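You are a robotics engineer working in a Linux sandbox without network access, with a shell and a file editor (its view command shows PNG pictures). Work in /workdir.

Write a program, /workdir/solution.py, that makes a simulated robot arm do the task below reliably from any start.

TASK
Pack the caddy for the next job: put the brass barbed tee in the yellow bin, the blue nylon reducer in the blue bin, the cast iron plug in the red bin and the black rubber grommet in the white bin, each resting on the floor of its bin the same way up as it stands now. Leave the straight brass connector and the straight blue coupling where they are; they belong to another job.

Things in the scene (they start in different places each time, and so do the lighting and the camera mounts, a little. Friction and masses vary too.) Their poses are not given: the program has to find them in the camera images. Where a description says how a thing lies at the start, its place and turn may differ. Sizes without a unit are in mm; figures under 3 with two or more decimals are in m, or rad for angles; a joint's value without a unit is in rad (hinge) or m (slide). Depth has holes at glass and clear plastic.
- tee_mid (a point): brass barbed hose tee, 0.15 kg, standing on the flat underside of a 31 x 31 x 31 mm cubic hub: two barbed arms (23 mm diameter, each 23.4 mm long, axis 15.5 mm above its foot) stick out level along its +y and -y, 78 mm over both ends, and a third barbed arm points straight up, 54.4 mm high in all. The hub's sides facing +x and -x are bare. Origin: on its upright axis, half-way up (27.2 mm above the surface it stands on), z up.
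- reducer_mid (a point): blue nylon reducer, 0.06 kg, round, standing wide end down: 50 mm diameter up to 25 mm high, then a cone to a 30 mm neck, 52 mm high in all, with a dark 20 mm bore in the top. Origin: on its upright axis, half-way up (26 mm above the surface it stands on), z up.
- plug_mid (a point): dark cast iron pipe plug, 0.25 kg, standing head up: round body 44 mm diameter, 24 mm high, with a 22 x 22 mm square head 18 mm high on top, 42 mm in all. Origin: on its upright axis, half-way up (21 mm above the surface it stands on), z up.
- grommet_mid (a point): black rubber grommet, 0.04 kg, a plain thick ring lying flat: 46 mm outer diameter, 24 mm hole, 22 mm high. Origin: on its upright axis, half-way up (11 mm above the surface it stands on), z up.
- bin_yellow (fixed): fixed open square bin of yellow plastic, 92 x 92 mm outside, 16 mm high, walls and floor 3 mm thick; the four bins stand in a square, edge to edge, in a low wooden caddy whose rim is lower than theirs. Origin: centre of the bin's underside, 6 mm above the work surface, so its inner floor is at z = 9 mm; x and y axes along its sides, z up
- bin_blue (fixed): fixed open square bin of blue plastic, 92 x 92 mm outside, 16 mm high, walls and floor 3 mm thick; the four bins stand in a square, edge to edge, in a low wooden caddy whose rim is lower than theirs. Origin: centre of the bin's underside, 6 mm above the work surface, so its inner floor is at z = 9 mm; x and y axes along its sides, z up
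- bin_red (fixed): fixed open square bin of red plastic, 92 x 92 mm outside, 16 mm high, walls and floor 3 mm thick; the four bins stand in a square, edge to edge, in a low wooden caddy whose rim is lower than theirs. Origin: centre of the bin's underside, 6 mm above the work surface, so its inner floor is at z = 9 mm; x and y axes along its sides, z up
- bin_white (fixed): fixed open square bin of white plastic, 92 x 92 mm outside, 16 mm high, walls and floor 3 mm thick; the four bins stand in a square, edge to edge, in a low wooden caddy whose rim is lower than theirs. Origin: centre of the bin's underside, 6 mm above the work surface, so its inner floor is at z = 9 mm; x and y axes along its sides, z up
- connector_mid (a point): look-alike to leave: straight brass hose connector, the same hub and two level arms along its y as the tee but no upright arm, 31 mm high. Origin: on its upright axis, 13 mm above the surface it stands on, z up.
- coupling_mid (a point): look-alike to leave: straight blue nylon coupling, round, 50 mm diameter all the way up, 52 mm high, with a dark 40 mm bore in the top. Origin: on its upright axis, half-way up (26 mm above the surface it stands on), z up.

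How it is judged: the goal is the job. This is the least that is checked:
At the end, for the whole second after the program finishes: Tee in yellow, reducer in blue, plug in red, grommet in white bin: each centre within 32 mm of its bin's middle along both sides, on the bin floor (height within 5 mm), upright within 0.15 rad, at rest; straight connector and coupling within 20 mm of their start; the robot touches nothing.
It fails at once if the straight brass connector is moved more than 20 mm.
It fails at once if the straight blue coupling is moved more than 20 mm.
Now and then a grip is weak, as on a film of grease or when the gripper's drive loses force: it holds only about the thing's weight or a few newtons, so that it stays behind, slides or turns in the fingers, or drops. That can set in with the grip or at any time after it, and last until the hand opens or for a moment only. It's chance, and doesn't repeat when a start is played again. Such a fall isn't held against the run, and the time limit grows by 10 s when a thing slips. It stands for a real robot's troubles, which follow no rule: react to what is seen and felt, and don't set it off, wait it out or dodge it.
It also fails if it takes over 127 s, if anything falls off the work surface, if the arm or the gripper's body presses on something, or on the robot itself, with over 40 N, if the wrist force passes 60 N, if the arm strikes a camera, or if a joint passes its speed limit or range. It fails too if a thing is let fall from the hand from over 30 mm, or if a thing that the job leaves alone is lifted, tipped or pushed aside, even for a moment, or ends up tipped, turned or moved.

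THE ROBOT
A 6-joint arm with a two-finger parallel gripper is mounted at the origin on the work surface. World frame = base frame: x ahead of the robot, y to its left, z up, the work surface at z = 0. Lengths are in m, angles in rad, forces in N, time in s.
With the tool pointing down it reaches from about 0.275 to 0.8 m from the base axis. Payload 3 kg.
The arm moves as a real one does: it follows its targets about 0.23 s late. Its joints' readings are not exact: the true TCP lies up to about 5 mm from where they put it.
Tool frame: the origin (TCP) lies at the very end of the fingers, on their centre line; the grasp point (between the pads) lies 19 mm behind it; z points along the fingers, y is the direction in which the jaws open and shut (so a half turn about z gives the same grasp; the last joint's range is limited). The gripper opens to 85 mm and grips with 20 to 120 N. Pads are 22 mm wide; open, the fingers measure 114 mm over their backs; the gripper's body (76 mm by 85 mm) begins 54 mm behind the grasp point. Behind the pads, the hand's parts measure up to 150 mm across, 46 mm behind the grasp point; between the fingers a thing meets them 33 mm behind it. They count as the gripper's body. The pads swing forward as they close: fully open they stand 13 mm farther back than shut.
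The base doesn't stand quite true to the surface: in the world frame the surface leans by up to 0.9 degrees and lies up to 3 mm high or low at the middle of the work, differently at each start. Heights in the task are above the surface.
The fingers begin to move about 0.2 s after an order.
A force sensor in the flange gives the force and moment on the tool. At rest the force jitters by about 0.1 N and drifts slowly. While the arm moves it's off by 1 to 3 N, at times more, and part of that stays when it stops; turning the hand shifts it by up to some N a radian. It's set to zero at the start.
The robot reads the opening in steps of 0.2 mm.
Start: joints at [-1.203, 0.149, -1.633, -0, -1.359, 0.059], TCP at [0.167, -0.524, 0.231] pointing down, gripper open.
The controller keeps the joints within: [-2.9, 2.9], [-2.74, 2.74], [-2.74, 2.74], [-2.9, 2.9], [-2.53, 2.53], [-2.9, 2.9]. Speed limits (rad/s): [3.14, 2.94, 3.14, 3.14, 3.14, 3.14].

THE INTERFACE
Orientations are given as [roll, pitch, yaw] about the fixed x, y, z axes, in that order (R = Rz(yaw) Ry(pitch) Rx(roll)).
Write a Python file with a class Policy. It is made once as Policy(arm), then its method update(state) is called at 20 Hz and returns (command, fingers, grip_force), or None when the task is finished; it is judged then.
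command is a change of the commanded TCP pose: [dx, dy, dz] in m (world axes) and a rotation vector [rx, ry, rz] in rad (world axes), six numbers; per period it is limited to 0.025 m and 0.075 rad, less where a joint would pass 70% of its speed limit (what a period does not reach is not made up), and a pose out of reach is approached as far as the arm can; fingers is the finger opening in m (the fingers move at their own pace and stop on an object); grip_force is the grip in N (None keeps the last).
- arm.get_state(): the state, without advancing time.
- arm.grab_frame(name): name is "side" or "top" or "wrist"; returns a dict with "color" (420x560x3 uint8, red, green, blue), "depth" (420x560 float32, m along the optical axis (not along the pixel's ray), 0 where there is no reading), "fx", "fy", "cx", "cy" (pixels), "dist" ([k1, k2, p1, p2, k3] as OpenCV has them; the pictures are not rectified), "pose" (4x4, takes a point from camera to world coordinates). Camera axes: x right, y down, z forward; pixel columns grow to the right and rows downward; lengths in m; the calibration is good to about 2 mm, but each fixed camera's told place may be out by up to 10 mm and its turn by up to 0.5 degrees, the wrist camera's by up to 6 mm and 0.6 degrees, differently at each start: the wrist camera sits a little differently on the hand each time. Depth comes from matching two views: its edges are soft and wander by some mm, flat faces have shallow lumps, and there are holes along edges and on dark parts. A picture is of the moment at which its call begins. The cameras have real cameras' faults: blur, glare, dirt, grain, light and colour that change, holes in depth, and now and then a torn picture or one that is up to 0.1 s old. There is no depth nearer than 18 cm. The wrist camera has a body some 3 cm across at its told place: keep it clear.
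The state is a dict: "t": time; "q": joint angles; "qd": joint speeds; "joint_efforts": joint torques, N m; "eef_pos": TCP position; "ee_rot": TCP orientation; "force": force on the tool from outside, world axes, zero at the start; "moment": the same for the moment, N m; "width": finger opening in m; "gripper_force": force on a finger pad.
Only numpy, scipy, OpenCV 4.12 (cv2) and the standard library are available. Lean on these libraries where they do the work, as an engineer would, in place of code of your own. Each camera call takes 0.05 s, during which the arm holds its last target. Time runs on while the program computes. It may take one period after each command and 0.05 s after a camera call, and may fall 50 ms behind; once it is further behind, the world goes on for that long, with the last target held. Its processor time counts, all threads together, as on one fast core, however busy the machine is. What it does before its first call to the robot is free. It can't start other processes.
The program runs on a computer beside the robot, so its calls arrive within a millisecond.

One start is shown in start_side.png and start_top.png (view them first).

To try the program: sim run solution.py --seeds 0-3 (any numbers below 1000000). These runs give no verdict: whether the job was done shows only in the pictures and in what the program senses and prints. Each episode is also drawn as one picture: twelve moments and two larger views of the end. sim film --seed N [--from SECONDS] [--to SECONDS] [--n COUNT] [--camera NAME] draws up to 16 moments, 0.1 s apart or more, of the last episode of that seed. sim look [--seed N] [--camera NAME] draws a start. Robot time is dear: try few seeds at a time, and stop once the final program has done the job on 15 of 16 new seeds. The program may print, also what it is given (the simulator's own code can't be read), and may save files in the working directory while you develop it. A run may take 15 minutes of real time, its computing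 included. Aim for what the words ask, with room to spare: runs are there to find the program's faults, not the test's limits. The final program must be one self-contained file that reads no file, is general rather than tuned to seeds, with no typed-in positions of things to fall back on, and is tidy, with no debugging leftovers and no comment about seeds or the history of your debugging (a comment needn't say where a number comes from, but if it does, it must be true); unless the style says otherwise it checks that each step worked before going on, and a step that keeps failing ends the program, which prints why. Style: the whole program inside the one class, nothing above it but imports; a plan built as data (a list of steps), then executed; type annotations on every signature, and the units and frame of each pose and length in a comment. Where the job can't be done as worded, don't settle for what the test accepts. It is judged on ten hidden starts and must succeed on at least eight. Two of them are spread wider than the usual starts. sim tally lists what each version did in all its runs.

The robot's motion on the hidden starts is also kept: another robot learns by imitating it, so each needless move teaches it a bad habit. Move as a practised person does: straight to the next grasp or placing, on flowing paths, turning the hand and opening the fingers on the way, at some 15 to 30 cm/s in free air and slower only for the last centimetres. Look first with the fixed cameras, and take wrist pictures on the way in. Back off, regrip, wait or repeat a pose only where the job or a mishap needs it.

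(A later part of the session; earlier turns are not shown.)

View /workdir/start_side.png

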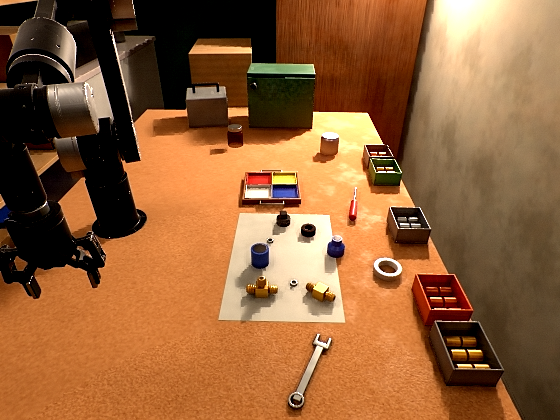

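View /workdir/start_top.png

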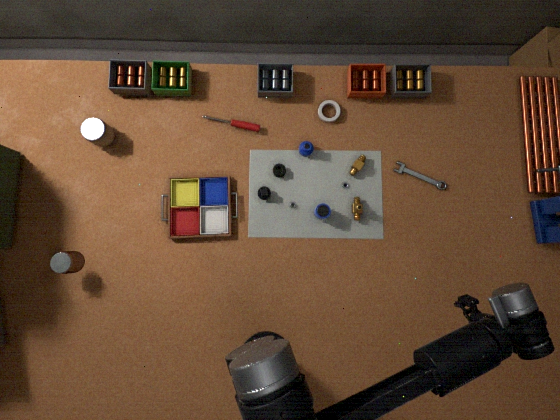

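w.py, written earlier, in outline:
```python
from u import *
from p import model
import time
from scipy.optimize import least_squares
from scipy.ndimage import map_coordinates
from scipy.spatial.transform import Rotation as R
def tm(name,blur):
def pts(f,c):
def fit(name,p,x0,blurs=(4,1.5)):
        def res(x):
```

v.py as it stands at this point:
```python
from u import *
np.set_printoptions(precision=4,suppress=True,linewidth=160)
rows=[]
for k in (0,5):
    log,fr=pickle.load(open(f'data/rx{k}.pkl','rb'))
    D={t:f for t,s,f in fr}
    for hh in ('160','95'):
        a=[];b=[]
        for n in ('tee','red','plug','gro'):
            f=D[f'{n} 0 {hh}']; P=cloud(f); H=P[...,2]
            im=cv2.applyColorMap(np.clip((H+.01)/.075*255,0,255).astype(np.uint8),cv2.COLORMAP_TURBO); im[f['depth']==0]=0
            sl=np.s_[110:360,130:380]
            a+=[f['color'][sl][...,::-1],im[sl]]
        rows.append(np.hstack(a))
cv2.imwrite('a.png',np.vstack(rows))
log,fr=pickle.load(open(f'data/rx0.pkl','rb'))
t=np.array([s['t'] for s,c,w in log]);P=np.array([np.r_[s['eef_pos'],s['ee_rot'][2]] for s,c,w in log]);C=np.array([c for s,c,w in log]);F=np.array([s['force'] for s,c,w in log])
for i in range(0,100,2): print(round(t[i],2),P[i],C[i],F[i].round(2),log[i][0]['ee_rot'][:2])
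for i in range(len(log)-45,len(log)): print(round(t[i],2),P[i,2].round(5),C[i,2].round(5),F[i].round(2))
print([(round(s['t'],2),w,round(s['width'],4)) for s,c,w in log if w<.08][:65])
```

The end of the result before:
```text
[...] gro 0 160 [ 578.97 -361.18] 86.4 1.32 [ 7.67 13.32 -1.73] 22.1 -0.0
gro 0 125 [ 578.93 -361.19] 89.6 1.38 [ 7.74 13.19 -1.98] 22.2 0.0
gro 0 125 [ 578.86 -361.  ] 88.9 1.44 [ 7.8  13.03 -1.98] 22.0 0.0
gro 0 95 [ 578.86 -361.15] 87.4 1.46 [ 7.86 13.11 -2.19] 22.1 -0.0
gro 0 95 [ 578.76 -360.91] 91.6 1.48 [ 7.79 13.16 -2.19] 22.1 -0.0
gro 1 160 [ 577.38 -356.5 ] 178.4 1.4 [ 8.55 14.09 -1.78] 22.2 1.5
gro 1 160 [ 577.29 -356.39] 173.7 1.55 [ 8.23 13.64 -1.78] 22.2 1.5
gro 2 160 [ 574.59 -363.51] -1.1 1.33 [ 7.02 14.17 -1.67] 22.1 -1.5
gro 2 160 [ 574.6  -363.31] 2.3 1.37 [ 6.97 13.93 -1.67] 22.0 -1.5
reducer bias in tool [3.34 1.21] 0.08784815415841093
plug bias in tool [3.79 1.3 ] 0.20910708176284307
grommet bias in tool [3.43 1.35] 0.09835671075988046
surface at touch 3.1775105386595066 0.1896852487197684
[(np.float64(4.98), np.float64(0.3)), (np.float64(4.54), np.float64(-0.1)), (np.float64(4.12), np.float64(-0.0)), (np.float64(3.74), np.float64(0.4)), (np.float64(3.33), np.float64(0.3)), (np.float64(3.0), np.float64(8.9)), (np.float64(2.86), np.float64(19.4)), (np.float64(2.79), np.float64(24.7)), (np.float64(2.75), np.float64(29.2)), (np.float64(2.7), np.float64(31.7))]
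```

```bash
cd /workdir; export OPENBLAS_NUM_THREADS=1; cat > v.py <<'E'
from w import *
Rc=R.from_euler('xyz',[-16.3865,-.0116,90.016],degrees=True).as_matrix()
for k,cam,px in ((0,(75.5,11,-140),[155,278,382.5,276]),(5,(67.5,10.2,-142.9),[156,255,380.5,256])):
    log,fr=pickle.load(open(f'data/rx{k}.pkl','rb'));f=fr[0][2]
    K=np.array([[f['fx'],0,f['cx']],[0,f['fy'],f['cy']],[0,0,1]])
    r=cv2.undistortPoints(np.array(px,float).reshape(2,1,2),K,np.array(f['dist'])).reshape(2,2)
    d=np.c_[r,[1,1]]@Rc.T
    print(k,np.array(cam)+d*((-13-cam[2])/d[:,2:]))
log,fr=pickle.load(open(f'data/rx0.pkl','rb'))
ims=[]
for t,s,f in fr:
    if t in('gro 0 160','gro 1 160','gro 2 160','tee 0 160') and t not in [i[0] for i in ims]:
        c=s['eef_pos'][:2]*1000;p,pl=pts(f,c);P=cloud(f)*1000;H=P[...,2]-(P[...,:2]-c)@pl[:2]-pl[2]
        im=cv2.applyColorMap(np.clip((H+2)/26*255,0,255).astype(np.uint8),cv2.COLORMAP_TURBO); im[f['depth']==0]=0
        ims.append((t,np.vstack([f['color'][...,::-1],im])))
        if 'tee' in t: print('nut',np.percentile(H[235:262,133:158][f['depth'][235:262,133:158]>0],[50,90,99]))
        if t=='gro 0 160': print(H[150,100:200].round(0), P[150,100:200:5,1].round(0))
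cv2.imwrite('a.png',np.hstack([i[1] for i in ims]))
E
python3 v.py
```

View /workdir/a.png

```text
0 [[  9.15 -41.25 -13.  ]
 [ 10.12  53.32 -13.  ]]
5 [[ 10.28 -41.66 -13.  ]
 [  9.86  51.83 -13.  ]]
nut [1.83 6.62 7.94]
[295.   9.   8.   8.   9.  10.  10.   9.  10.  10.   9.   9.  10.   8.  10.  10.   9.  10.   9.   9.   9.  10.   8.   8.   9.   9.   9.   9.   9.   9.   9.
   9.   9.   9.  10.  10.  10. 295. 295. 295. 295. 295. 295. 295. 295. 295. 295. 295. 295. 295. 295. 295. 295. 295.   9.  11.   9.   9.   9.  10.   9.   9.
  10.  10.  10.   9.   8.  10.   8.   9.   8.  10.  10. 295. 295.  20.  21.  20.  21.  16.  17. 295.  19.  18.  19.  20.  21.  20.  19.  18.  16.  12.   8.
   4.   2.   1.  -0.  -0.  -1.  -1.] [ 73. 219. 215. 210. 207. 202. 198. 194.  73.  73.  73. 177. 173. 169. 165. 157. 154. 149. 146. 146.]
```

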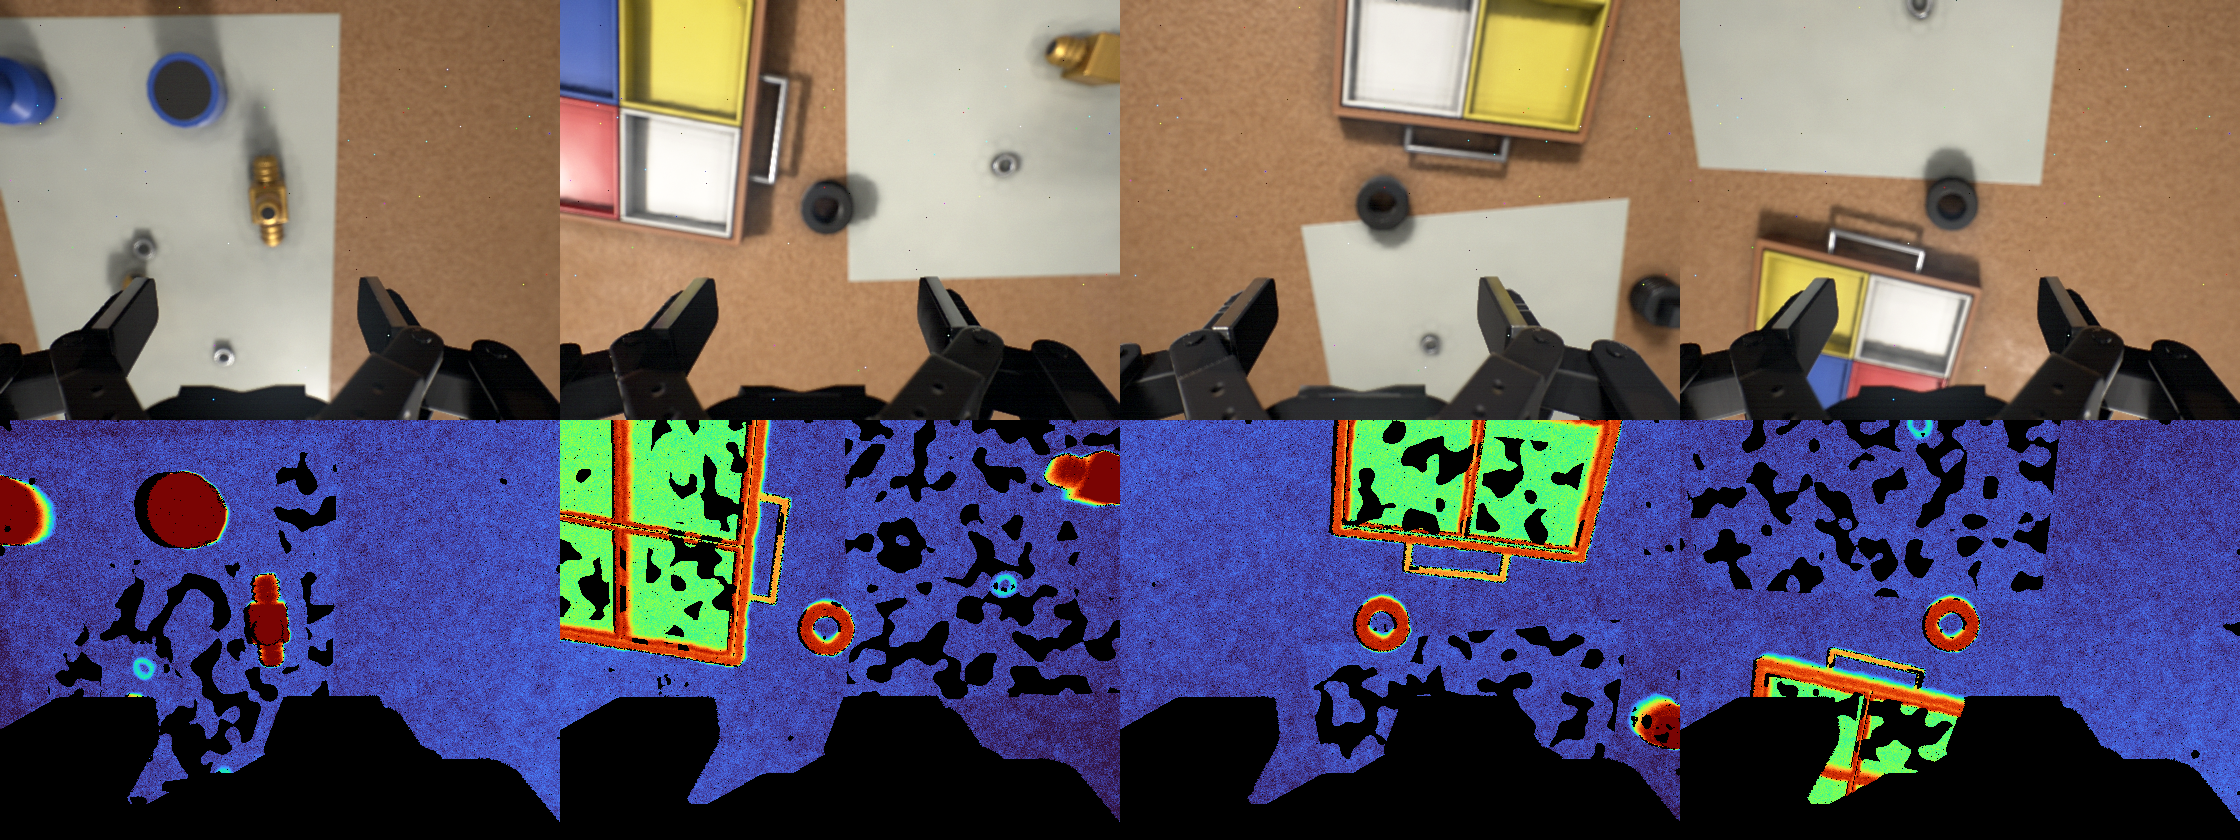

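```bash
cd /workdir; cat > solution.py <<'E'
from typing import Any, Callable, Generator, NamedTuple, Optional

import cv2
import numpy as np
from scipy.ndimage import map_coordinates
from scipy.optimize import least_squares, linear_sum_assignment
from scipy.spatial.transform import Rotation


class Policy:
    """Packs four fittings into the bins of a caddy.

    The top camera surveys the bench, and the wrist camera refines each pose on the way in. Both
    match known shapes to depth. Motion is a sum of overlapping smooth strokes.

    Units are m, rad, N and s. A "pose" is [x, y, z, yaw] in the world frame: for the hand, the TCP
    with the fingers pointing down; for a thing, the middle of its foot. A "cloud" is n x 3: world
    x, world y and the height above the work surface.
    """

    class Part(NamedTuple):
        bin: str  # colour of the bin it goes into
        width: float  # m, between the pads
        round: bool  # whether any yaw of the hand will grip it

    class Step(NamedTuple):
        action: Callable[[str], Generator]  # yields once per period; raises Fault if it fails
        part: str

    class Stroke(NamedTuple):
        shift: np.ndarray  # change of the hand's pose, world frame
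        start: float  # s
        cruise: float  # s that the shift would take at full speed
        ramp: float  # s taken to speed up, and again to slow down

    class Fault(Exception):
        """A step did not work; the message says why."""

    PARTS = {
        "tee": Part("yellow", 0.031, False),
        "reducer": Part("blue", 0.050, True),
        "plug": Part("red", 0.044, True),
        "grommet": Part("white", 0.046, True),
    }
    LOOK_ALIKES = ("connector", "coupling")
    BIN_HUES = {  # red, green, blue, as shares of the strongest
        "yellow": (1.0, 0.9, 0.3),
        "blue": (0.35, 0.5, 1.0),
        "red": (1.0, 0.3, 0.3),
        "white": (1.0, 1.0, 1.0),
    }
    BIN_OFFSET = 0.046  # m from the caddy's middle to a bin's, along each side
    BIN_FLOOR = 0.009  # m above the work surface

    # Corners of the open fingertips that the wrist camera sees, m, tool frame.
    FINGER_MARKS = np.array([[0.0097, -0.0415, -0.013], [0.0100, 0.0526, -0.013]])
    CELL = 0.0025  # m, side of a height map's cell
    FINE = 0.001  # m, side of a cell in the shapes used for fine fits
    REACH = (0.275, 0.8)  # m from the base axis

    TIP_HEIGHT = 0.011  # m from a part's foot up to the fingertips that hold it
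    JAW_GAP = 0.010  # m between a part and each open pad
    LOOK_HEIGHT = 0.135  # m above the surface at which the empty hand travels
    CLEARANCE = 0.020  # m between a carried part and what it passes over
    GRIP = 25.0  # N
    TOUCH = 5.0  # N of upward force that counts as contact
    SPEED = 0.27  # m/s across
    CLIMB = 0.20  # m/s up and down
    CREEP = 0.03  # m/s for setting down
    TURN = 1.0  # rad/s
    PERIOD = 0.05  # s
    TRIES = 4  # per part

    def __init__(self, arm: Any) -> None:
        cv2.setNumThreads(1)
        self.arm = arm
        names = (*self.PARTS, *self.LOOK_ALIKES, "caddy")
        self.shapes = {name: self._draw(name) for name in names}
        self.soft = {name: [cv2.GaussianBlur(shape, (0, 0), blur / self.FINE)
                            for blur in (0.004, 0.0015)] for name, shape in self.shapes.items()}
        self.stencils = {name: self._stencils(name) for name in names}
        self.rays: dict[str, np.ndarray] = {}
        self.mount = np.eye(4)  # true wrist camera frame to told wrist camera frame

        self.poses: dict[str, np.ndarray] = {}  # pose of each thing
        self.bins: dict[str, np.ndarray] = {}  # xy of each bin's middle, m, caddy frame
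        self.clutter = np.empty((0, 3))  # cloud of everything else on the bench
        self.caddy_clouds: list[np.ndarray] = []
        self.measured: set[str] = set()  # things whose pose the wrist camera has given
        self.packed: list[str] = []

        self.state: dict[str, Any] = {}
        self.origin = np.zeros(4)  # hand pose to which the strokes add
        self.sent = np.zeros(4)  # hand pose commanded so far
        self.strokes: list[Policy.Stroke] = []
        self.arrival = 0.0  # s at which the present crossing ends
        self.fingers = 0.085  # m, opening ordered
        self.job = self._run()

    def update(self, state: dict[str, Any]) -> Optional[tuple[list[float], float, float]]:
        self.state = state
        try:
            next(self.job)
        except StopIteration:
            return None
        step = self._target(self.state["t"] + self.PERIOD) - self.sent
        step /= max(1.0, np.linalg.norm(step[:3]) / 0.024, abs(step[3]) / 0.07)
        self.sent = self.sent + step
        return [*step[:3], 0.0, 0.0, step[3]], self.fingers, self.GRIP

    # ---- The plan ----

    def _run(self) -> Generator:
        """Executes the plan, and plans again for what is left when a step fails."""
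        self.origin = self.sent = self._hand()
        try:
            self._calibrate_wrist()
            self._survey()
        except self.Fault as fault:
            print(f"stopped: {fault}")
            return
        failures = dict.fromkeys(self.PARTS, 0)
        plan = self._plan(self._order())
        while plan:
            step = plan.pop(0)
            try:
                yield from step.action(step.part)
            except self.Fault as fault:
                print(f"{self.state['t']:.1f} s, {step.part}: {fault}")
                failures[step.part] += 1
                if failures[step.part] >= self.TRIES:
                    print(f"stopped: the {step.part} failed {self.TRIES} times")
                    return
                rest = [name for name in self._order() if name != step.part]
                plan = [self.Step(self._find_again, step.part), *self._plan([step.part, *rest])]
        print("done: all four parts were seen standing in their bins")

    def _plan(self, order: list[str]) -> list[Step]:
        """Steps that pack the parts; each is checked as the hand leaves for the next."""
        plan = []
        for previous, name in zip([None, *order], order):
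            plan.append(self.Step(self._reach, name))
            if previous:
                plan.append(self.Step(self._check, previous))
            plan += [self.Step(action, name)
                     for action in (self._grasp, self._carry, self._set_down, self._release)]
        return [*plan, self.Step(self._check, order[-1]), self.Step(self._rest, order[-1])]

    def _order(self) -> list[str]:
        """Parts still to pack, nearest first. The tee, a close fit, waits until the caddy is well seen."""
        ranks = {name: (not part.round, np.linalg.norm(self.poses[name][:2] - self.sent[:2]))
                 for name, part in self.PARTS.items() if name not in self.packed}
        return sorted(ranks, key=ranks.get)

    # ---- The steps ----

    def _reach(self, name: str) -> Generator:
        """Sets off towards a pose above the part."""
        goal = self.poses[name] + [0, 0, self.LOOK_HEIGHT, 0]
        if not self.REACH[0] - 0.02 < np.hypot(*goal[:2]) < self.REACH[1] + 0.02:
            raise self.Fault("it is out of reach")
        goal[3] = self._grasp_yaw(name)
        while self._target(self.state["t"] + 0.1)[2] < goal[2] - 0.065:
            yield
        self.arrival = self._cross(goal, self.state["t"])

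    def _grasp(self, name: str) -> Generator:
        """Homes in on the part with the wrist camera, comes down round it and grips."""
        part = self.PARTS[name]
        self.fingers = part.width + 2 * self.JAW_GAP
        fixes: list[np.ndarray] = []
        landing = None
        while landing is None or self._hand()[2] > self.poses[name][2] + 0.1:
            now = self.state["t"]
            if now > self.arrival - 0.6 and self._watch(name, fixes):
                self._steer(self._grasp_pose(name))
            if landing is None and self._agreed(fixes) is not None and now > self.arrival - 0.35:
                landing = self._rise(self.poses[name][2] + self.TIP_HEIGHT, now)
            elif landing is None and now > self.arrival + 1.5:
                raise self.Fault("the wrist camera does not find it")
            elif landing is not None:
                self._rise(self.poses[name][2] + self.TIP_HEIGHT, now)
            yield
            yield

        unloaded = self.state["force"][2]
        while self._hand()[2] > self._goal()[2] + 0.004:
            if self.state["force"][2] > unloaded + 2 * self.TOUCH:
                self._halt(0.01)
                raise self.Fault("the fingers met something on the way down")
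            yield
        self.fingers = 0.0
        deadline = self.state["t"] + 1.2
        while self.state["gripper_force"] < 0.5 * self.GRIP and self.state["t"] < deadline:
            yield
        if abs(self.state["width"] - part.width) > 0.005:
            raise self.Fault(f"the fingers closed to {1000 * self.state['width']:.0f} mm")

    def _carry(self, name: str) -> Generator:
        """Lifts the part and takes it over to its bin."""
        goal = self._place_pose(name)
        surface = max(self.poses[name][2], self.poses["caddy"][2])
        height = self._tallest(name, goal) + self.CLEARANCE + self.TIP_HEIGHT
        unseen = "caddy" not in self.measured
        goal[2] = surface + max(height, 0.09 if unseen else 0.0)
        lifted = self._rise(goal[2], self.state["t"])
        self.arrival = self._cross(goal, max(self.state["t"] + 0.1, lifted - 0.45))
        fixes: list[np.ndarray] = []
        while self.state["t"] < self.arrival - 0.4 or (unseen and self._agreed(fixes) is None):
            self._feel_grip(name)
            if self.state["t"] > self.arrival + 1.5:
                break
            if unseen and self.state["t"] > self.arrival - 0.55:
                if self._watch("caddy", fixes):
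                    self._steer(self._place_pose(name))
                yield
            yield

    def _set_down(self, name: str) -> Generator:
        """Lowers the part until it meets the floor of its bin."""
        floor = self._place_pose(name)[2]
        lowered = self._rise(floor + 0.014, self.state["t"])
        end = self._rise(floor - 0.0007, max(lowered - 0.25, self.arrival - 0.1), self.CREEP, 0.2)
        forces = [self.state["force"][2]]
        while self.state["t"] < end + 0.3:
            self._feel_grip(name)
            forces.append(self.state["force"][2])
            if forces[-1] > np.median(forces[-12:]) + self.TOUCH:
                self._halt(0.0)
                break
            yield

    def _release(self, name: str) -> Generator:
        """Opens the fingers and starts back up."""
        held = self.state["width"]
        self.fingers = self.PARTS[name].width + 1.6 * self.JAW_GAP
        self.poses[name] = np.r_[self._hand()[:2], self.poses["caddy"][2], self._hand()[3]]
        deadline = self.state["t"] + 1.0
        while self.state["width"] < held + 0.001:
            if self.state["t"] > deadline:
                raise self.Fault("the fingers do not open")
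            yield
        self._rise(self.poses["caddy"][2] + self.LOOK_HEIGHT, self.state["t"])
        self.packed.append(name)

    def _check(self, name: str) -> Generator:
        """Sees, on the way up, that the part stands on the floor of its bin."""
        while self._hand()[2] < self.poses["caddy"][2] + 0.09:
            yield
        middle = self._place_pose(name)[:2]
        for _ in range(4):
            cloud, _ = self._wrist_cloud(middle)
            pose, misfit = self._locate(name, cloud - [0, 0, self.BIN_FLOOR], self.poses[name], 0.02)
            yield
            if misfit < 1 and np.linalg.norm(pose[:2] - middle) < 0.025:
                if np.linalg.norm(pose[:2] - self.poses[name][:2]) < 0.003:
                    self._refine_caddy(cloud)
                return
        self.packed.remove(name)
        raise self.Fault("it is not standing in its bin")

    def _rest(self, name: str) -> Generator:
        """Lets the arm come to a stop."""
        while np.linalg.norm(self._hand()[:3] - self._goal()[:3]) > 0.003:
            yield

    def _find_again(self, name: str) -> Generator:
        """After a mishap: rises with open fingers and looks for the part."""
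        self._halt(0.0)
        self.fingers = 0.085
        end = self._rise(self.poses[name][2] + 0.17, self.state["t"] + 0.2)
        while self.state["t"] < end + 0.3:
            yield
        near = np.r_[self._hand()[:2], self.poses[name][2:]]
        cloud, _ = self._wrist_cloud(near[:2])
        self.poses[name], _ = self._locate(name, cloud, near, 0.1)

    def _feel_grip(self, name: str) -> None:
        if self.state["width"] < self.PARTS[name].width - 0.008:
            raise self.Fault("it slipped from the fingers")

    # ---- Where the hand should go ----

    def _grasp_pose(self, name: str) -> np.ndarray:
        """Hand pose that grips the part, with the yaw nearest to the one planned."""
        pose = self.poses[name] + [0, 0, self.TIP_HEIGHT, 0]
        planned = self._goal()[3]
        pose[3] = planned + (0.0 if self.PARTS[name].round else self._wrap(pose[3] - planned, np.pi))
        return pose

    def _grasp_yaw(self, name: str) -> float:
        """Hand yaw that keeps the fingers clear of the neighbours with the least turning."""
        part, pose = self.PARTS[name], self.poses[name]
        azimuth = np.arctan2(pose[1], pose[0])
        turns = np.linspace(-2.0, 2.0, 41) if part.round else \
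            self._wrap(pose[3] - azimuth, np.pi) + np.array([-np.pi, 0.0, np.pi])
        yaws = azimuth + turns[np.abs(turns) < 2.01]
        others = self._obstacles(name)
        others = others[np.linalg.norm(others[:, :2] - pose[:2], axis=1) < 0.12]
        span = part.width / 2 + self.JAW_GAP + 0.012 + 0.3 * others[:, 2]  # m, axis to finger's back
        costs = []
        for yaw in yaws:
            x, y = np.abs(self._turn(others[:, :2] - pose[:2], -yaw)).T
            gap = np.hypot(np.maximum(x - 0.014, 0), np.maximum(y - span, 0)).min(initial=0.025)
            to_diagonal = self._wrap(yaw - self.poses["caddy"][3] - np.pi / 4, np.pi / 2)
            costs.append(abs(yaw - self._goal()[3]) + abs(to_diagonal) + 0.5 * abs(yaw - azimuth)
                         - 150 * gap)
        return yaws[np.argmin(costs)]

    def _place_pose(self, name: str) -> np.ndarray:
        """Hand pose that stands the part in its bin, with jaws and tee along the diagonals."""
        caddy = self.poses["caddy"]
        xy = caddy[:2] + self._turn(self.bins[self.PARTS[name].bin], caddy[3])
        azimuth = np.arctan2(xy[1], xy[0])
        easy = np.clip(self._goal()[3], azimuth - 1.3, azimuth + 1.3)
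        yaw = easy + self._wrap(caddy[3] + np.pi / 4 - easy, np.pi / 2)
        return np.r_[xy, caddy[2] + self.BIN_FLOOR + self.TIP_HEIGHT, yaw]

    def _obstacles(self, but: str) -> np.ndarray:
        """Cloud of everything on the bench but one thing."""
        clouds = [self.clutter]
        for name, pose in self.poses.items():
            if name != but:
                shape = self.shapes[name][::4, ::4]
                cells = np.argwhere(shape > 0.01)
                xy = self._turn((4 * cells - len(self.shapes[name]) // 2) * self.FINE, pose[3])
                base = self.BIN_FLOOR if name in self.packed else 0.0
                clouds.append(np.c_[xy + pose[:2], shape[tuple(cells.T)] + base])
        return np.vstack(clouds)

    def _tallest(self, name: str, goal: np.ndarray) -> float:
        """Height above the surface, m, of the tallest thing beside the straight way to a hand pose."""
        others = self._obstacles(name)
        way = goal[:2] - self.sent[:2]
        offsets = others[:, :2] - self.sent[:2]
        along = np.clip((offsets * way).sum(1) / max(way @ way, 1e-9), 0, 1)
        beside = np.linalg.norm(offsets - along[:, None] * way, axis=1) < 0.065
        return others[beside, 2].max(initial=0.022)

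    # ---- Motion ----

    def _hand(self) -> np.ndarray:
        """The hand's measured pose."""
        yaw = self.sent[3] + self._wrap(self.state["ee_rot"][2] - self.sent[3], 2 * np.pi)
        return np.r_[self.state["eef_pos"], yaw]

    def _goal(self) -> np.ndarray:
        """Hand pose at which the strokes end."""
        return self.origin + sum(stroke.shift for stroke in self.strokes)

    def _target(self, time: float) -> np.ndarray:
        """Hand pose that the strokes give at a time."""
        pose = self.origin.copy()
        for shift, start, cruise, ramp in self.strokes:
            if time >= start + cruise + ramp:
                pose += shift
            elif time > start:
                run = self._ramped(time - start, ramp) - self._ramped(time - start - cruise, ramp)
                pose += shift * run / cruise
        return pose

    @staticmethod
    def _ramped(time: float, ramp: float) -> float:
        """Distance covered by a speed that rises smoothly from 0 to 1 in the ramp's time."""
        rising = min(max(time, 0.0), ramp)
        return rising / 2 - ramp / (2 * np.pi) * np.sin(np.pi * rising / ramp) + max(time - ramp, 0.0)

    def _stroke(self, shift: np.ndarray, start: float, speed: float, ramp: float) -> float:
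        """Adds a stroke, and returns the time at which it ends."""
        cruise = max(np.linalg.norm(shift[:3]) / speed, abs(shift[3]) / self.TURN, self.PERIOD)
        self.strokes.append(self.Stroke(shift, start, cruise, ramp))
        return start + cruise + ramp

    def _cross(self, pose: np.ndarray, start: float) -> float:
        """Travels to a hand pose; returns the time of arrival."""
        return self._stroke(pose - self._goal(), start, self.SPEED, 0.5)

    def _rise(self, z: float, start: float, speed: float = CLIMB, ramp: float = 0.3) -> float:
        """Moves up or down to a world z; returns the time of arrival."""
        return self._stroke(np.array([0.0, 0.0, z - self._goal()[2], 0.0]), start, speed, ramp)

    def _steer(self, pose: np.ndarray) -> None:
        """Bends the present motion so that it ends at the x, y and yaw of a hand pose."""
        end = self._stroke((pose - self._goal()) * [1, 1, 0, 1], self.state["t"], 0.1, 0.25)
        self.arrival = max(self.arrival, end)

    def _halt(self, back_off: float) -> None:
        """Drops all strokes and holds the measured height, plus a back-off in m."""
        self.origin = np.r_[self.sent[:2], self._hand()[2] + back_off, self.sent[3]]
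        self.strokes = []

    # ---- Cameras ----

    def _grab(self, camera: str) -> dict[str, Any]:
        frame = self.arm.grab_frame(camera)
        self.state = self.arm.get_state()
        if camera not in self.rays:
            rows, columns = np.indices(frame["depth"].shape, dtype=np.float32)
            stride = 2 if camera == "wrist" else 1
            pixels = np.dstack([columns, rows])[::stride, ::stride]
            self.rays[camera] = self._unproject(frame, pixels)
        return frame

    @staticmethod
    def _unproject(frame: dict[str, Any], pixels: np.ndarray) -> np.ndarray:
        """Rays of unit depth, camera frame, through pixels given as (column, row)."""
        matrix = np.array([[frame["fx"], 0, frame["cx"]], [0, frame["fy"], frame["cy"]], [0, 0, 1]])
        flat = cv2.undistortPoints(pixels.reshape(-1, 1, 2), matrix, np.asarray(frame["dist"]))
        return cv2.convertPointsToHomogeneous(flat).reshape(*pixels.shape[:-1], 3)

    def _calibrate_wrist(self) -> None:
        """Finds how far the wrist camera sits from its told place, from the open fingers' outline."""
        holes = []
        for _ in range(8):
            frame = self._grab("wrist")
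            holes.append(frame["depth"] == 0)
            if len(holes) < 3:
                continue
            # The fingers are too near to have depth, so they are the holes that stay.
            steady = np.all(holes[-3:], axis=0).astype(np.uint8)
            _, labels = cv2.connectedComponents(cv2.morphologyEx(steady, cv2.MORPH_OPEN, np.ones((5, 9))))
            hand = labels == labels[-10, labels.shape[1] // 2]
            corners = []
            for left in (110, 315):  # columns that cross each fingertip's hole
                top = int(np.median(hand[230:, left:left + 25].argmax(0))) + 230
                corners.append([np.median(hand[top + 3:top + 11, left:].argmin(1)) + left, top])
            rays = self._unproject(frame, np.array(corners, np.float32))
            tool = Rotation.from_euler("xyz", self.state["ee_rot"]).apply(self.FINGER_MARKS)
            marks = (tool + self.state["eef_pos"] - frame["pose"][:3, 3]) @ frame["pose"][:3, :3]
            seen = rays * (marks[1, 0] - marks[0, 0]) / (rays[1, 0] - rays[0, 0])
            offset = (marks - seen).mean(0)
            if np.linalg.norm(offset) < 0.012 and abs(corners[0][1] - corners[1][1]) <= 5:
                self.mount[:3, 3] = offset
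                return
        print("the fingertips are not clear in the wrist camera: using its told place")

    def _level(self, points: np.ndarray, bare: np.ndarray) -> tuple[np.ndarray, np.ndarray]:
        """From world points, mostly bare surface where flagged: their cloud, and the surface's
        plane as z = [x, y, 1] . plane."""
        sample = points[bare][::max(1, bare.sum() // 1500)].astype(float)
        if len(sample) < 100:
            return np.empty((0, 3)), np.zeros(3)
        terms = np.c_[sample[:, :2], np.ones(len(sample))]
        errors = np.abs(sample[:, 2] - np.median(sample[:, 2]))
        for _ in range(5):
            keep = errors <= 2 * np.median(errors)
            plane = np.linalg.lstsq(terms[keep], sample[keep, 2], rcond=None)[0]
            errors = np.abs(sample[:, 2] - terms @ plane)
        heights = points[:, 2] - points[:, 0] * plane[0] - points[:, 1] * plane[1] - plane[2]
        return np.c_[points[:, :2], heights], plane

    def _wrist_cloud(self, near: np.ndarray) -> tuple[np.ndarray, np.ndarray]:
        """Takes a wrist picture: the cloud round a world xy, and the surface's plane."""
        frame = self._grab("wrist")
        depth = frame["depth"][::2, ::2]
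        points = cv2.transform(self.rays["wrist"] * depth[..., None], (frame["pose"] @ self.mount)[:3])
        points = points[(depth > 0) & (np.hypot(points[..., 0] - near[0], points[..., 1] - near[1]) < 0.2)]
        return self._level(points, ~self._in_caddy(points[:, :2], 0.115))

    def _in_caddy(self, xy: np.ndarray, half_side: float) -> np.ndarray:
        """Which world xy lie in a square round the caddy's middle; the half side is in m."""
        caddy = self.poses["caddy"]
        x, y = np.abs(self._turn(xy - caddy[:2], -caddy[3])).T
        return np.maximum(x, y) < half_side

    def _survey(self) -> None:
        """Finds the caddy, its colours, the six fittings and the clutter with the top camera."""
        clouds, colours = [], []
        for _ in range(3):
            frame = self._grab("top")
            points = cv2.transform(self.rays["top"] * frame["depth"][..., None], frame["pose"][:3])
            radius = np.hypot(points[..., 0], points[..., 1])
            keep = (frame["depth"] > 0) & (points[..., 0] > 0.1) & (radius < self.REACH[1] + 0.12)
            keep &= np.abs(points[..., 2]) < 0.15
            cloud, plane = self._level(points[keep], np.abs(points[keep][:, 2]) < 0.04)
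            if len(cloud):
                clouds.append(cloud)
                colours.append(frame["color"][keep])
        if not clouds:
            raise self.Fault("the top camera does not see the bench")
        cloud, colour = np.vstack(clouds), np.vstack(colours)
        corner = np.array([0.1, -0.7])  # world xy of the map's first cell
        heights, known = self._map(cloud, corner, (330, 560))
        heights *= known
        xy = corner + self.CELL * np.moveaxis(np.indices(heights.shape), 0, -1)
        radius = np.hypot(xy[..., 0], xy[..., 1])
        workspace = (radius > self.REACH[0]) & (radius < self.REACH[1] + 0.03)

        low = ((heights > 0.006) & (heights < 0.03)).astype(np.float32)
        middle = xy.reshape(-1, 2)[np.argmax(cv2.blur(low, (80, 80)) * workspace)]
        caddy, misfit = self._search("caddy", *self._window(heights, known, corner, middle, 0.16))
        if misfit > 0.3:
            raise self.Fault("the top camera does not find the caddy")
        self.poses["caddy"], _ = self._fit("caddy", cloud, caddy, 1)
        self._read_bin_colours(cloud, colour)

        free = ~self._in_caddy(xy.reshape(-1, 2), 0.11).reshape(heights.shape)
        bumps = cv2.GaussianBlur(heights * free, (0, 0), 0.014 / self.CELL)
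        peaks = xy[(bumps == cv2.dilate(bumps, np.ones((15, 15)))) & (bumps > 0.005) & workspace & free]
        names = (*self.PARTS, *self.LOOK_ALIKES)
        if len(peaks) < len(names):
            raise self.Fault(f"the top camera finds only {len(peaks)} fittings")
        windows = [self._window(heights, known, corner, peak, 0.065) for peak in peaks]
        matches = [[self._search(name, *window) for window in windows] for name in names]
        misfits = np.array([[misfit for _, misfit in row] for row in matches])
        for row, column in zip(*linear_sum_assignment(np.minimum(misfits, 0.5))):
            if misfits[row, column] > 0.35:
                raise self.Fault(f"the top camera does not find the {names[row]}")
            self.poses[names[row]] = matches[row][column][0]
            free &= np.linalg.norm(xy - self.poses[names[row]][:2], axis=-1) > 0.047
        self.clutter = np.dstack([xy, heights])[free & (heights > 0.012)][::2]
        for pose in self.poses.values():
            pose[2] = plane @ [*pose[:2], 1]

    def _read_bin_colours(self, cloud: np.ndarray, colour: np.ndarray) -> None:
        """Gives each bin colour the quarter of the caddy that looks most like it."""
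        caddy = self.poses["caddy"]
        inside = self._in_caddy(cloud[:, :2], 0.09)
        local = self._turn(cloud[inside, :2] - caddy[:2], -caddy[3])
        quarters = self.BIN_OFFSET * np.array([[1, 1], [1, -1], [-1, 1], [-1, -1]])
        hues = np.array([np.median(colour[inside][np.abs(local - quarter).max(1) < 0.032], axis=0)
                         for quarter in quarters])
        hues /= hues.max(1, keepdims=True) + 1e-6
        costs = np.square(np.array(list(self.BIN_HUES.values()))[:, None] - hues).sum(-1)
        self.bins = dict(zip(self.BIN_HUES, quarters[linear_sum_assignment(costs)[1]]))

    def _watch(self, name: str, fixes: list[np.ndarray]) -> bool:
        """Adds a wrist picture's fix of a thing; True if the fixes agree and its pose was updated."""
        prior = self.poses[name]
        cloud, plane = self._wrist_cloud(prior[:2])
        pose, misfit = self._locate(name, cloud, prior, 0.035)
        if misfit >= 1:
            return False
        fixes.append(np.r_[pose[:2], plane @ [*pose[:2], 1], pose[3]])
        agreed = self._agreed(fixes)
        if agreed is None:
            return False
        if not self.measured:  # the first fix shows the top camera's error, which all things share
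            shift = (agreed - prior) * [1, 1, 1, 0]
            self.poses = {other: pose + shift for other, pose in self.poses.items()}
            self.clutter[:, :2] += shift[:2]
        self.poses[name] = agreed
        self.measured.add(name)
        return True

    @staticmethod
    def _agreed(fixes: list[np.ndarray]) -> Optional[np.ndarray]:
        """Mean of the latest poses that agree to 3 mm, which a stale or torn picture's does not."""
        for fix in reversed(fixes):
            alike = [other for other in fixes if np.linalg.norm(other[:3] - fix[:3]) < 0.003]
            if len(alike) >= 2:
                return np.mean(alike[-3:], axis=0)
        return None

    def _refine_caddy(self, cloud: np.ndarray) -> None:
        """Fits the caddy to all the clear views so far."""
        self.caddy_clouds.append(cloud[self._in_caddy(cloud[:, :2], 0.105) & (cloud[:, 2] < 0.025)])
        pose, misfit = self._fit("caddy", np.vstack(self.caddy_clouds), self.poses["caddy"], 2)
        if misfit < 1:
            self.poses["caddy"] = pose

    # ---- Shapes ----

    def _draw(self, name: str) -> np.ndarray:
        """A thing's height seen from above, m, in cells of side FINE along its own x and y."""
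        half = 140 if name == "caddy" else 60
        x, y = np.abs(np.mgrid[-half:half + 1, -half:half + 1]).astype(float)  # mm, as are the sizes
        radius, square = np.hypot(x, y), np.maximum(x, y)
        arms = (x < 39) * (y < 11.5) * (15.5 + np.sqrt(np.maximum(11.5 ** 2 - y ** 2, 0)))
        walls = (square > 88.5) | (np.minimum(x, y) < 3.5)
        layers = {
            "tee": [arms, 31 * (square < 15.5), 54.4 * (radius < 11.5)],
            "connector": [arms, 31 * (square < 15.5)],
            "reducer": [(radius < 25) * (25 + 1.3 * (25 - radius)), 52 * (radius < 15)],
            "coupling": [52 * (radius < 25)],
            "plug": [24 * (radius < 22), 42 * (radius < 12.4)],
            "grommet": [22 * (radius < 23) * (radius > 12)],
            "caddy": [(square < 92.5) * np.where(walls, 22, 9), 20 * (square < 100) * (square > 92)],
        }[name]
        return (np.max(layers, axis=0).clip(max=54.4 if name == "tee" else 52) / 1000).astype(np.float32)

    def _stencils(self, name: str) -> list[tuple[float, np.ndarray, np.ndarray]]:
        """For each distinct yaw of a thing: the yaw, its height map and the mask to compare within."""
        yaws = {"tee": np.arange(0, 180, 15), "connector": np.arange(0, 180, 15),
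                "caddy": np.arange(-45, 45, 5)}.get(name, [0])
        shape = self.shapes[name]
        margin = cv2.dilate(np.uint8(shape > 0), cv2.getStructuringElement(cv2.MORPH_ELLIPSE, (25, 25)))
        half = round((0.135 if name == "caddy" else 0.05) / self.CELL)
        stencils = []
        for yaw in yaws:
            warp = cv2.getRotationMatrix2D((len(shape) // 2,) * 2, float(yaw), self.FINE / self.CELL)
            warp[:, 2] += half - len(shape) // 2
            stencils.append((np.radians(yaw), *(cv2.warpAffine(np.float32(image), warp, (2 * half + 1,) * 2)
                                                for image in (self.soft[name][0], margin))))
        return stencils

    def _map(self, cloud: np.ndarray, corner: np.ndarray, size: tuple[int, int]
             ) -> tuple[np.ndarray, np.ndarray]:
        """Height map, m, of a cloud from a world xy onwards, and which of its cells are known."""
        cells = np.rint((cloud[:, :2] - corner) / self.CELL).astype(int)
        inside = (cells[:, 0] >= 0) & (cells[:, 0] < size[0]) & (cells[:, 1] >= 0) & (cells[:, 1] < size[1])
        index = np.ravel_multi_index(cells[inside].T, size)
        count, total = (cv2.GaussianBlur(np.float32(np.bincount(index, weights, size[0] * size[1]))
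                                         .reshape(size), (0, 0), 0.8) for weights in (None, cloud[inside, 2]))
        return total / (count + 1e-6), np.float32(count > 0.1)

    def _window(self, heights: np.ndarray, known: np.ndarray, corner: np.ndarray, middle: np.ndarray,
                half_side: float) -> tuple[np.ndarray, np.ndarray, np.ndarray]:
        """The square of a height map round a world xy: its heights, known cells and corner."""
        half = round(half_side / self.CELL)
        row, column = (middle - corner) / self.CELL
        squares = (cv2.getRectSubPix(image, (2 * half + 1,) * 2, (column, row)) for image in (heights, known))
        return *squares, middle - half * self.CELL

    def _search(self, name: str, heights: np.ndarray, known: np.ndarray, corner: np.ndarray,
                near_yaw: Optional[float] = None) -> tuple[np.ndarray, float]:
        """Best pose of a thing in a height map, and the share of its shape left unexplained there."""
        best = (np.zeros(4), np.inf)
        stencils = self.stencils[name]
        if near_yaw is not None and len(stencils) > 1:
            turns = [abs(self._wrap(yaw - near_yaw, np.pi)) for yaw, _, _ in stencils]
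            stencils = [stencils[index] for index in np.argsort(turns)[:1 if name == "caddy" else 3]]
        for yaw, shape, mask in stencils:
            energy = mask * shape ** 2
            errors = (cv2.matchTemplate(known * heights ** 2, mask, cv2.TM_CCORR)
                      - 2 * cv2.matchTemplate(known * heights, mask * shape, cv2.TM_CCORR)
                      + cv2.matchTemplate(0.3 + 0.7 * known, energy, cv2.TM_CCORR)) / energy.sum()
            error, _, (column, row), _ = cv2.minMaxLoc(errors)
            if error < best[1]:
                xy = corner + self.CELL * (np.array([row, column]) + len(shape) // 2)
                best = (np.r_[xy, 0.0, yaw], error)
        return best

    def _fit(self, name: str, cloud: np.ndarray, guess: np.ndarray, passes: int) -> tuple[np.ndarray, float]:
        """Refines x, y and yaw of a thing's pose in a cloud. The misfit is under 1 for a match."""
        local = self._turn(cloud[:, :2] - guess[:2], -guess[3])
        x, y = np.abs(local).T
        near = {"caddy": np.maximum(x, y) < 0.108, "tee": (x < 0.046) & (y < 0.024)}.get(
            name, np.hypot(x, y) < 0.033)
        stride = max(1, near.sum() // (2500 if name == "caddy" else 800))
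        local, heights = local[near][::stride], cloud[near, 2][::stride]
        if len(heights) < 100:
            return guess, np.inf
        turns = name in ("caddy", "tee")

        def errors(change: np.ndarray, shape: np.ndarray) -> np.ndarray:
            xy = self._turn(local - change[:2], -change[2] if turns else 0.0)
            return map_coordinates(shape, xy.T / self.FINE + len(shape) // 2, float, order=1) - heights

        change = np.zeros(3 if turns else 2)
        for shape in self.soft[name][:passes]:
            result = least_squares(errors, change, loss="soft_l1", f_scale=0.003, args=(shape,),
                                   x_scale=[0.001, 0.001, 0.02][:len(change)], ftol=1e-3, max_nfev=8)
            change = result.x
        pose = guess + [*self._turn(change[:2], guess[3]), 0.0, change[2] if turns else 0.0]
        return pose, np.abs(result.fun).mean() / 0.004

    def _locate(self, name: str, cloud: np.ndarray, prior: np.ndarray, doubt: float
                ) -> tuple[np.ndarray, float]:
        """Pose of a thing in a wrist cloud, within a doubt (m) of a prior pose, and its misfit."""
        half = len(self.stencils[name][0][1]) // 2 + round(doubt / self.CELL)
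        corner = prior[:2] - half * self.CELL
        guess, _ = self._search(name, *self._map(cloud, corner, (2 * half + 1,) * 2), corner, prior[3])
        return self._fit(name, cloud, np.r_[guess[:2], prior[2:]], 2)

    @staticmethod
    def _turn(xy: np.ndarray, angle: float) -> np.ndarray:
        """Vectors turned about z."""
        cos, sin = np.cos(angle), np.sin(angle)
        return np.stack([cos * xy[..., 0] - sin * xy[..., 1], sin * xy[..., 0] + cos * xy[..., 1]], -1)

    @staticmethod
    def _wrap(angle: float, period: float) -> float:
        """The equivalent angle nearest to zero."""
        return (angle + period / 2) % period - period / 2
E
cat > off.py <<'E'
import pickle,time,numpy as np,sys,glob
from solution import Policy
np.set_printoptions(precision=4,suppress=True,linewidth=160)
class Arm:
    def __init__(s,d): s.d=d;s.i=0
    def get_state(s): return s.d['state']
    def grab_frame(s,n): s.i+=1; return s.d[n][s.i%3]
for k in range(8):
    d=pickle.load(open(f'data/cap{k}.pkl','rb')); p=Policy(Arm(d)); p.state=d['state']
    t=time.process_time();p._calibrate_wrist();t1=time.process_time();p._survey();t2=time.process_time()
    print(k,p.mount[:3,3],round(t1-t,2),round(t2-t1,2),{a:tuple(np.sign(b).astype(int).tolist()) for a,b in p.bins.items()},len(p.clutter))
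    print('   ',*[f'{n[:4]} {v}' for n,v in p.poses.items()])
    if k in(0,5):
        log,fr=pickle.load(open(f'data/rx{k}.pkl','rb'))
        for tg,s,f in fr[4::2]:
            n={'tee':'tee','red':'reducer','plug':'plug','gro':'grommet'}[tg.split()[0]]
            p.arm.grab_frame=lambda c:f
            t=time.process_time();c,pl=p._wrist_cloud(p.poses[n][:2]);t1=time.process_time();q,m=p._locate(n,c,p.poses[n],.035)
            t2=time.process_time()
            print(tg,q,round(pl@[*q[:2],1],4),round(m,2),round(t1-t,3),round(t2-t1,3),[round(p._locate(o,c,p.poses[n],.035)[1],2) for o in p.PARTS])
            if n=='grommet' and k==0:
                t=time.process_time();c,pl=p._wrist_cloud(p.poses['caddy'][:2]);print('   caddy',p._locate('caddy',c,p.poses['caddy'],.035),time.process_time()-t)
E
OPENBLAS_NUM_THREADS=1 python3 off.py
```

```text
0 [-0.0012 -0.0053  0.0021] 0.03 3.92 {'yellow': (1, -1), 'blue': (1, 1), 'red': (-1, 1), 'white': (-1, -1)} 1869
    cadd [ 0.5544  0.2402  0.0102 -0.1997] tee [ 0.445  -0.235   0.0057  1.5708] redu [ 0.6425 -0.3275  0.0041  0.    ] plug [ 0.7175 -0.0375  0.0068  0.    ] grom [0.465  0.085  0.0089 0.    ] conn [ 0.58   -0.1325  0.0063  1.309 ] coup [ 0.5025 -0.325   0.0046  0.    ]
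tee 0 160 [ 0.4448 -0.2367  0.0057  1.6625] 0.0027 0.51 0.019 0.078 [np.float64(0.51), np.float64(1.87), np.float64(1.94), np.float64(0.27)]
tee 0 125 [ 0.4439 -0.2369  0.0057  1.6699] 0.0028 0.58 0.018 0.053 [np.float64(0.58), np.float64(1.78), np.float64(2.24), np.float64(0.78)]
tee 0 95 [ 0.4435 -0.237   0.0057  1.6738] 0.0028 0.55 0.011 0.047 [np.float64(0.55), np.float64(1.81), np.float64(2.11), np.float64(0.13)]
red 0 160 [ 0.6429 -0.3287  0.0041  0.    ] 0.0027 0.57 0.009 0.022 [np.float64(1.99), np.float64(0.57), np.float64(2.06), np.float64(1.06)]
red 0 125 [ 0.6427 -0.329   0.0041  0.    ] 0.0026 0.62 0.011 0.02 [np.float64(1.85), np.float64(0.62), np.float64(2.19), np.float64(1.73)]
red 0 95 [ 0.6426 -0.3295  0.0041  0.    ] 0.0026 0.64 0.012 0.022 [np.float64(1.97), np.float64(0.64), np.float64(2.15), np.float64(0.84)]
red 1 160 [ 0.6418 -0.3294  0.0041  0.    ] 0.0027 0.6 0.006 0.021 [np.float64(1.85), np.float64(0.6), np.float64(2.12), np.float64(0.91)]
red 2 160 [ 0.644  -0.3299  0.0041  0.    ] 0.0028 0.62 0.007 0.022 [np.float64(2.07), np.float64(0.62), np.float64(2.08), np.float64(0.16)]
plug 0 160 [ 0.7153 -0.0341  0.0068  0.    ] 0.005 0.56 0.007 0.021 [np.float64(1.94), np.float64(1.43), np.float64(0.56), np.float64(2.04)]
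plug 0 125 [ 0.7151 -0.0346  0.0068  0.    ] 0.005 0.59 0.007 0.022 [np.float64(1.91), np.float64(1.38), np.float64(0.59), np.float64(2.03)]
plug 0 95 [ 0.7149 -0.0351  0.0068  0.    ] 0.005 0.64 0.01 0.025 [np.float64(1.99), np.float64(1.44), np.float64(0.64), np.float64(1.02)]
plug 1 160 [ 0.7137 -0.035   0.0068  0.    ] 0.0051 0.56 0.007 0.023 [np.float64(1.96), np.float64(1.49), np.float64(0.56), np.float64(2.11)]
plug 2 160 [ 0.7161 -0.035   0.0068  0.    ] 0.005 0.52 0.011 0.025 [np.float64(2.03), np.float64(1.39), np.float64(0.52), np.float64(0.38)]
gro 0 160 [0.4609 0.0865 0.0089 0.    ] 0.0052 0.45 0.009 0.021 [np.float64(3.09), np.float64(3.4), np.float64(1.8), np.float64(0.45)]
   caddy (array([ 0.5444,  0.2432,  0.0102, -0.1791]), np.float64(0.4561057732911081)) 0.05282358999999914
gro 0 125 [0.4609 0.0858 0.0089 0.    ] 0.0051 0.48 0.01 0.023 [np.float64(2.35), np.float64(3.32), np.float64(1.71), np.float64(0.48)]
   caddy (array([ 0.5444,  0.2428,  0.0102, -0.1797]), np.float64(0.4783797757851035)) 0.048009909000001016
gro 0 95 [0.461  0.0854 0.0089 0.    ] 0.0051 0.55 0.007 0.02 [np.float64(2.87), np.float64(3.47), np.float64(1.77), np.float64(0.55)]
   caddy (array([ 0.5445,  0.2422,  0.0102, -0.179 ]), np.float64(0.5156694479006827)) 0.05997344600000076
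gro 1 160 [0.4601 0.0853 0.0089 0.    ] 0.0051 0.48 0.009 0.027 [np.float64(2.99), np.float64(3.38), np.float64(1.77), np.float64(0.48)]
   caddy (array([ 0.5451,  0.2416,  0.0102, -0.1729]), np.float64(0.520535067030786)) 0.06256965199999875
gro 2 160 [0.4624 0.0853 0.0089 0.    ] 0.0051 0.45 0.009 0.024 [np.float64(2.8), np.float64(3.38), np.float64(1.78), np.float64(0.45)]
   caddy (array([ 0.548 ,  0.2413,  0.0102, -0.1775]), np.float64(0.6109255409780725)) 0.05302798099999961
1 [ 0.0003 -0.0021  0.0036] 0.01 3.62 {'yellow': (1, -1), 'blue': (-1, -1), 'red': (1, 1), 'white': (-1, 1)} 1988
    cadd [0.4633 0.289  0.0002 0.0293] tee [0.625  0.085  0.0027 0.    ] redu [ 0.705  -0.1125  0.0041  0.    ] plug [ 0.4    -0.3175  0.0005  0.    ] grom [ 0.5475 -0.1225  0.0021  0.    ] conn [ 0.475  -0.16    0.0012  1.8326] coup [ 0.6    -0.3125  0.0031  0.    ]
2 [ 0.0006  0.0008 -0.0028] 0.01 4.61 {'yellow': (-1, 1), 'blue': (-1, -1), 'red': (1, -1), 'white': (1, 1)} 2086
    cadd [ 0.5149  0.2336 -0.0054 -0.1719] tee [ 0.43   -0.03   -0.0039  1.309 ] redu [ 0.4675 -0.125  -0.0041  0.    ] plug [ 0.495  -0.2125 -0.0042  0.    ] grom [ 0.68   -0.1675 -0.0063  0.    ] conn [ 0.555  -0.0075 -0.0053  2.0944] coup [ 0.4525 -0.32   -0.0036  0.    ]
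3 [-0.0004 -0.0058 -0.0014] 0.01 4.69 {'yellow': (-1, 1), 'blue': (1, -1), 'red': (1, 1), 'white': (-1, -1)} 1745
    cadd [ 0.5966  0.2287  0.006  -0.167 ] tee [ 0.4025 -0.365  -0.0021  0.    ] redu [0.685  0.     0.0039 0.    ] plug [ 0.51   -0.02    0.0026  0.    ] grom [ 0.615  -0.1825  0.0013  0.    ] conn [ 0.6675 -0.12    0.0024  2.0944] coup [ 0.48   -0.1425  0.001   0.    ]
4 [ 0.0048 -0.0043  0.0006] 0.02 3.58 {'yellow': (-1, -1), 'blue': (1, -1), 'red': (-1, 1), 'white': (1, 1)} 2131
    cadd [0.464  0.2763 0.006  0.1813] tee [ 0.4775 -0.26    0.0021  0.2618] redu [0.54   0.0175 0.0031 0.    ] plug [ 0.64   -0.0275  0.0013  0.    ] grom [ 0.43   -0.1375  0.0036  0.    ] conn [ 0.4475 -0.3925  0.0016  2.3562] coup [ 0.735  -0.0025  0.0001  0.    ]
5 [-0.0009  0.0034  0.0001] 0.01 2.96 {'yellow': (1, 1), 'blue': (-1, 1), 'red': (-1, -1), 'white': (1, -1)} 1961
    cadd [ 0.5871  0.2493  0.0016 -0.0915] tee [ 0.52   -0.25   -0.005   0.2618] redu [ 0.44   -0.15   -0.0037  0.    ] plug [ 0.545  -0.0525 -0.0024  0.    ] grom [ 0.5675 -0.3575 -0.0064  0.    ] conn [ 0.4125 -0.025  -0.0021  2.618 ] coup [ 0.6225 -0.1725 -0.0039  0.    ]
tee 0 160 [ 0.5255 -0.2512 -0.005   0.2247] 0.0003 0.51 0.008 0.043 [np.float64(0.51), np.float64(1.77), np.float64(1.94), np.float64(1.96)]
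tee 0 125 [ 0.5254 -0.2514 -0.005   0.2359] 0.0 0.49 0.009 0.039 [np.float64(0.49), np.float64(1.65), np.float64(1.8), np.float64(0.86)]
tee 0 95 [ 0.5253 -0.2514 -0.005   0.2323] -0.0002 0.52 0.008 0.043 [np.float64(0.52), np.float64(1.74), np.float64(2.05), np.float64(0.25)]
red 0 160 [ 0.4477 -0.1489 -0.0037  0.    ] 0.0012 0.55 0.008 0.02 [np.float64(2.0), np.float64(0.55), np.float64(2.06), np.float64(0.17)]
red 0 125 [ 0.4478 -0.1491 -0.0037  0.    ] 0.0009 0.56 0.006 0.021 [np.float64(1.83), np.float64(0.56), np.float64(2.02), np.float64(0.15)]
red 0 95 [ 0.4476 -0.1492 -0.0037  0.    ] 0.0007 0.6 0.006 0.018 [np.float64(1.4), np.float64(0.6), np.float64(1.97), np.float64(0.15)]
red 1 160 [ 0.4479 -0.1485 -0.0037  0.    ] 0.0011 0.62 0.006 0.019 [np.float64(1.9), np.float64(0.62), np.float64(2.13), np.float64(2.07)]
red 2 160 [ 0.4476 -0.1486 -0.0037  0.    ] 0.0011 0.56 0.007 0.017 [np.float64(1.68), np.float64(0.56), np.float64(1.94), np.float64(0.91)]
plug 0 160 [ 0.5497 -0.0505 -0.0024  0.    ] 0.0027 0.48 0.009 0.03 [np.float64(1.96), np.float64(1.44), np.float64(0.48), np.float64(0.74)]
plug 0 125 [ 0.5496 -0.0506 -0.0024  0.    ] 0.0025 0.47 0.009 0.023 [np.float64(1.93), np.float64(1.41), np.float64(0.47), np.float64(0.16)]
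plug 0 95 [ 0.5491 -0.0506 -0.0024  0.    ] 0.0022 0.49 0.01 0.033 [np.float64(1.93), np.float64(1.35), np.float64(0.49), np.float64(0.16)]
plug 1 160 [ 0.5492 -0.0494 -0.0024  0.    ] 0.0027 0.46 0.007 0.02 [np.float64(1.98), np.float64(1.44), np.float64(0.46), np.float64(1.3)]
plug 2 160 [ 0.5487 -0.0505 -0.0024  0.    ] 0.0026 0.48 0.006 0.019 [np.float64(1.96), np.float64(1.49), np.float64(0.48), np.float64(1.88)]
gro 0 160 [ 0.5757 -0.3601 -0.0064  0.    ] -0.0008 0.35 0.008 0.022 [np.float64(2.54), np.float64(3.28), np.float64(1.68), np.float64(0.35)]
gro 0 125 [ 0.5757 -0.3603 -0.0064  0.    ] -0.0011 0.39 0.007 0.025 [np.float64(2.65), np.float64(3.2), np.float64(1.61), np.float64(0.39)]
gro 0 95 [ 0.5756 -0.3602 -0.0064  0.    ] -0.0013 0.42 0.007 0.021 [np.float64(3.15), np.float64(3.23), np.float64(1.71), np.float64(0.42)]
gro 1 160 [ 0.5762 -0.3596 -0.0064  0.    ] -0.0009 0.39 0.006 0.017 [np.float64(2.33), np.float64(3.48), np.float64(1.91), np.float64(0.39)]
gro 2 160 [ 0.5753 -0.3602 -0.0064  0.    ] -0.0009 0.37 0.006 0.021 [np.float64(3.05), np.float64(3.34), np.float64(1.76), np.float64(0.37)]
6 [-0.0013 -0.003   0.0057] 0.01 2.9 {'yellow': (-1, 1), 'blue': (1, 1), 'red': (1, -1), 'white': (-1, -1)} 1998
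    cadd [ 0.5768  0.1439  0.0034 -0.0507] tee [ 0.6725 -0.26    0.004   2.618 ] redu [ 0.715  -0.0625  0.0029  0.    ] plug [ 0.6025 -0.055   0.0038  0.    ] grom [ 0.4675 -0.0825  0.0051  0.    ] conn [0.3875 0.05   0.0053 2.618 ] coup [ 0.4175 -0.3375  0.0064  0.    ]
7 [ 0.0023 -0.0022  0.0018] 0.01 2.55 {'yellow': (-1, -1), 'blue': (1, -1), 'red': (1, 1), 'white': (-1, 1)} 1958
    cadd [ 0.5003  0.1472  0.0045 -0.0914] tee [ 0.4975 -0.2575  0.0001  1.309 ] redu [ 0.4825 -0.0625  0.002   0.    ] plug [ 0.5225 -0.4325 -0.0015  0.    ] grom [ 0.5625 -0.0825  0.0028  0.    ] conn [ 0.625  -0.285   0.0014  2.8798] coup [ 0.64   -0.045   0.0042  0.    ]
```

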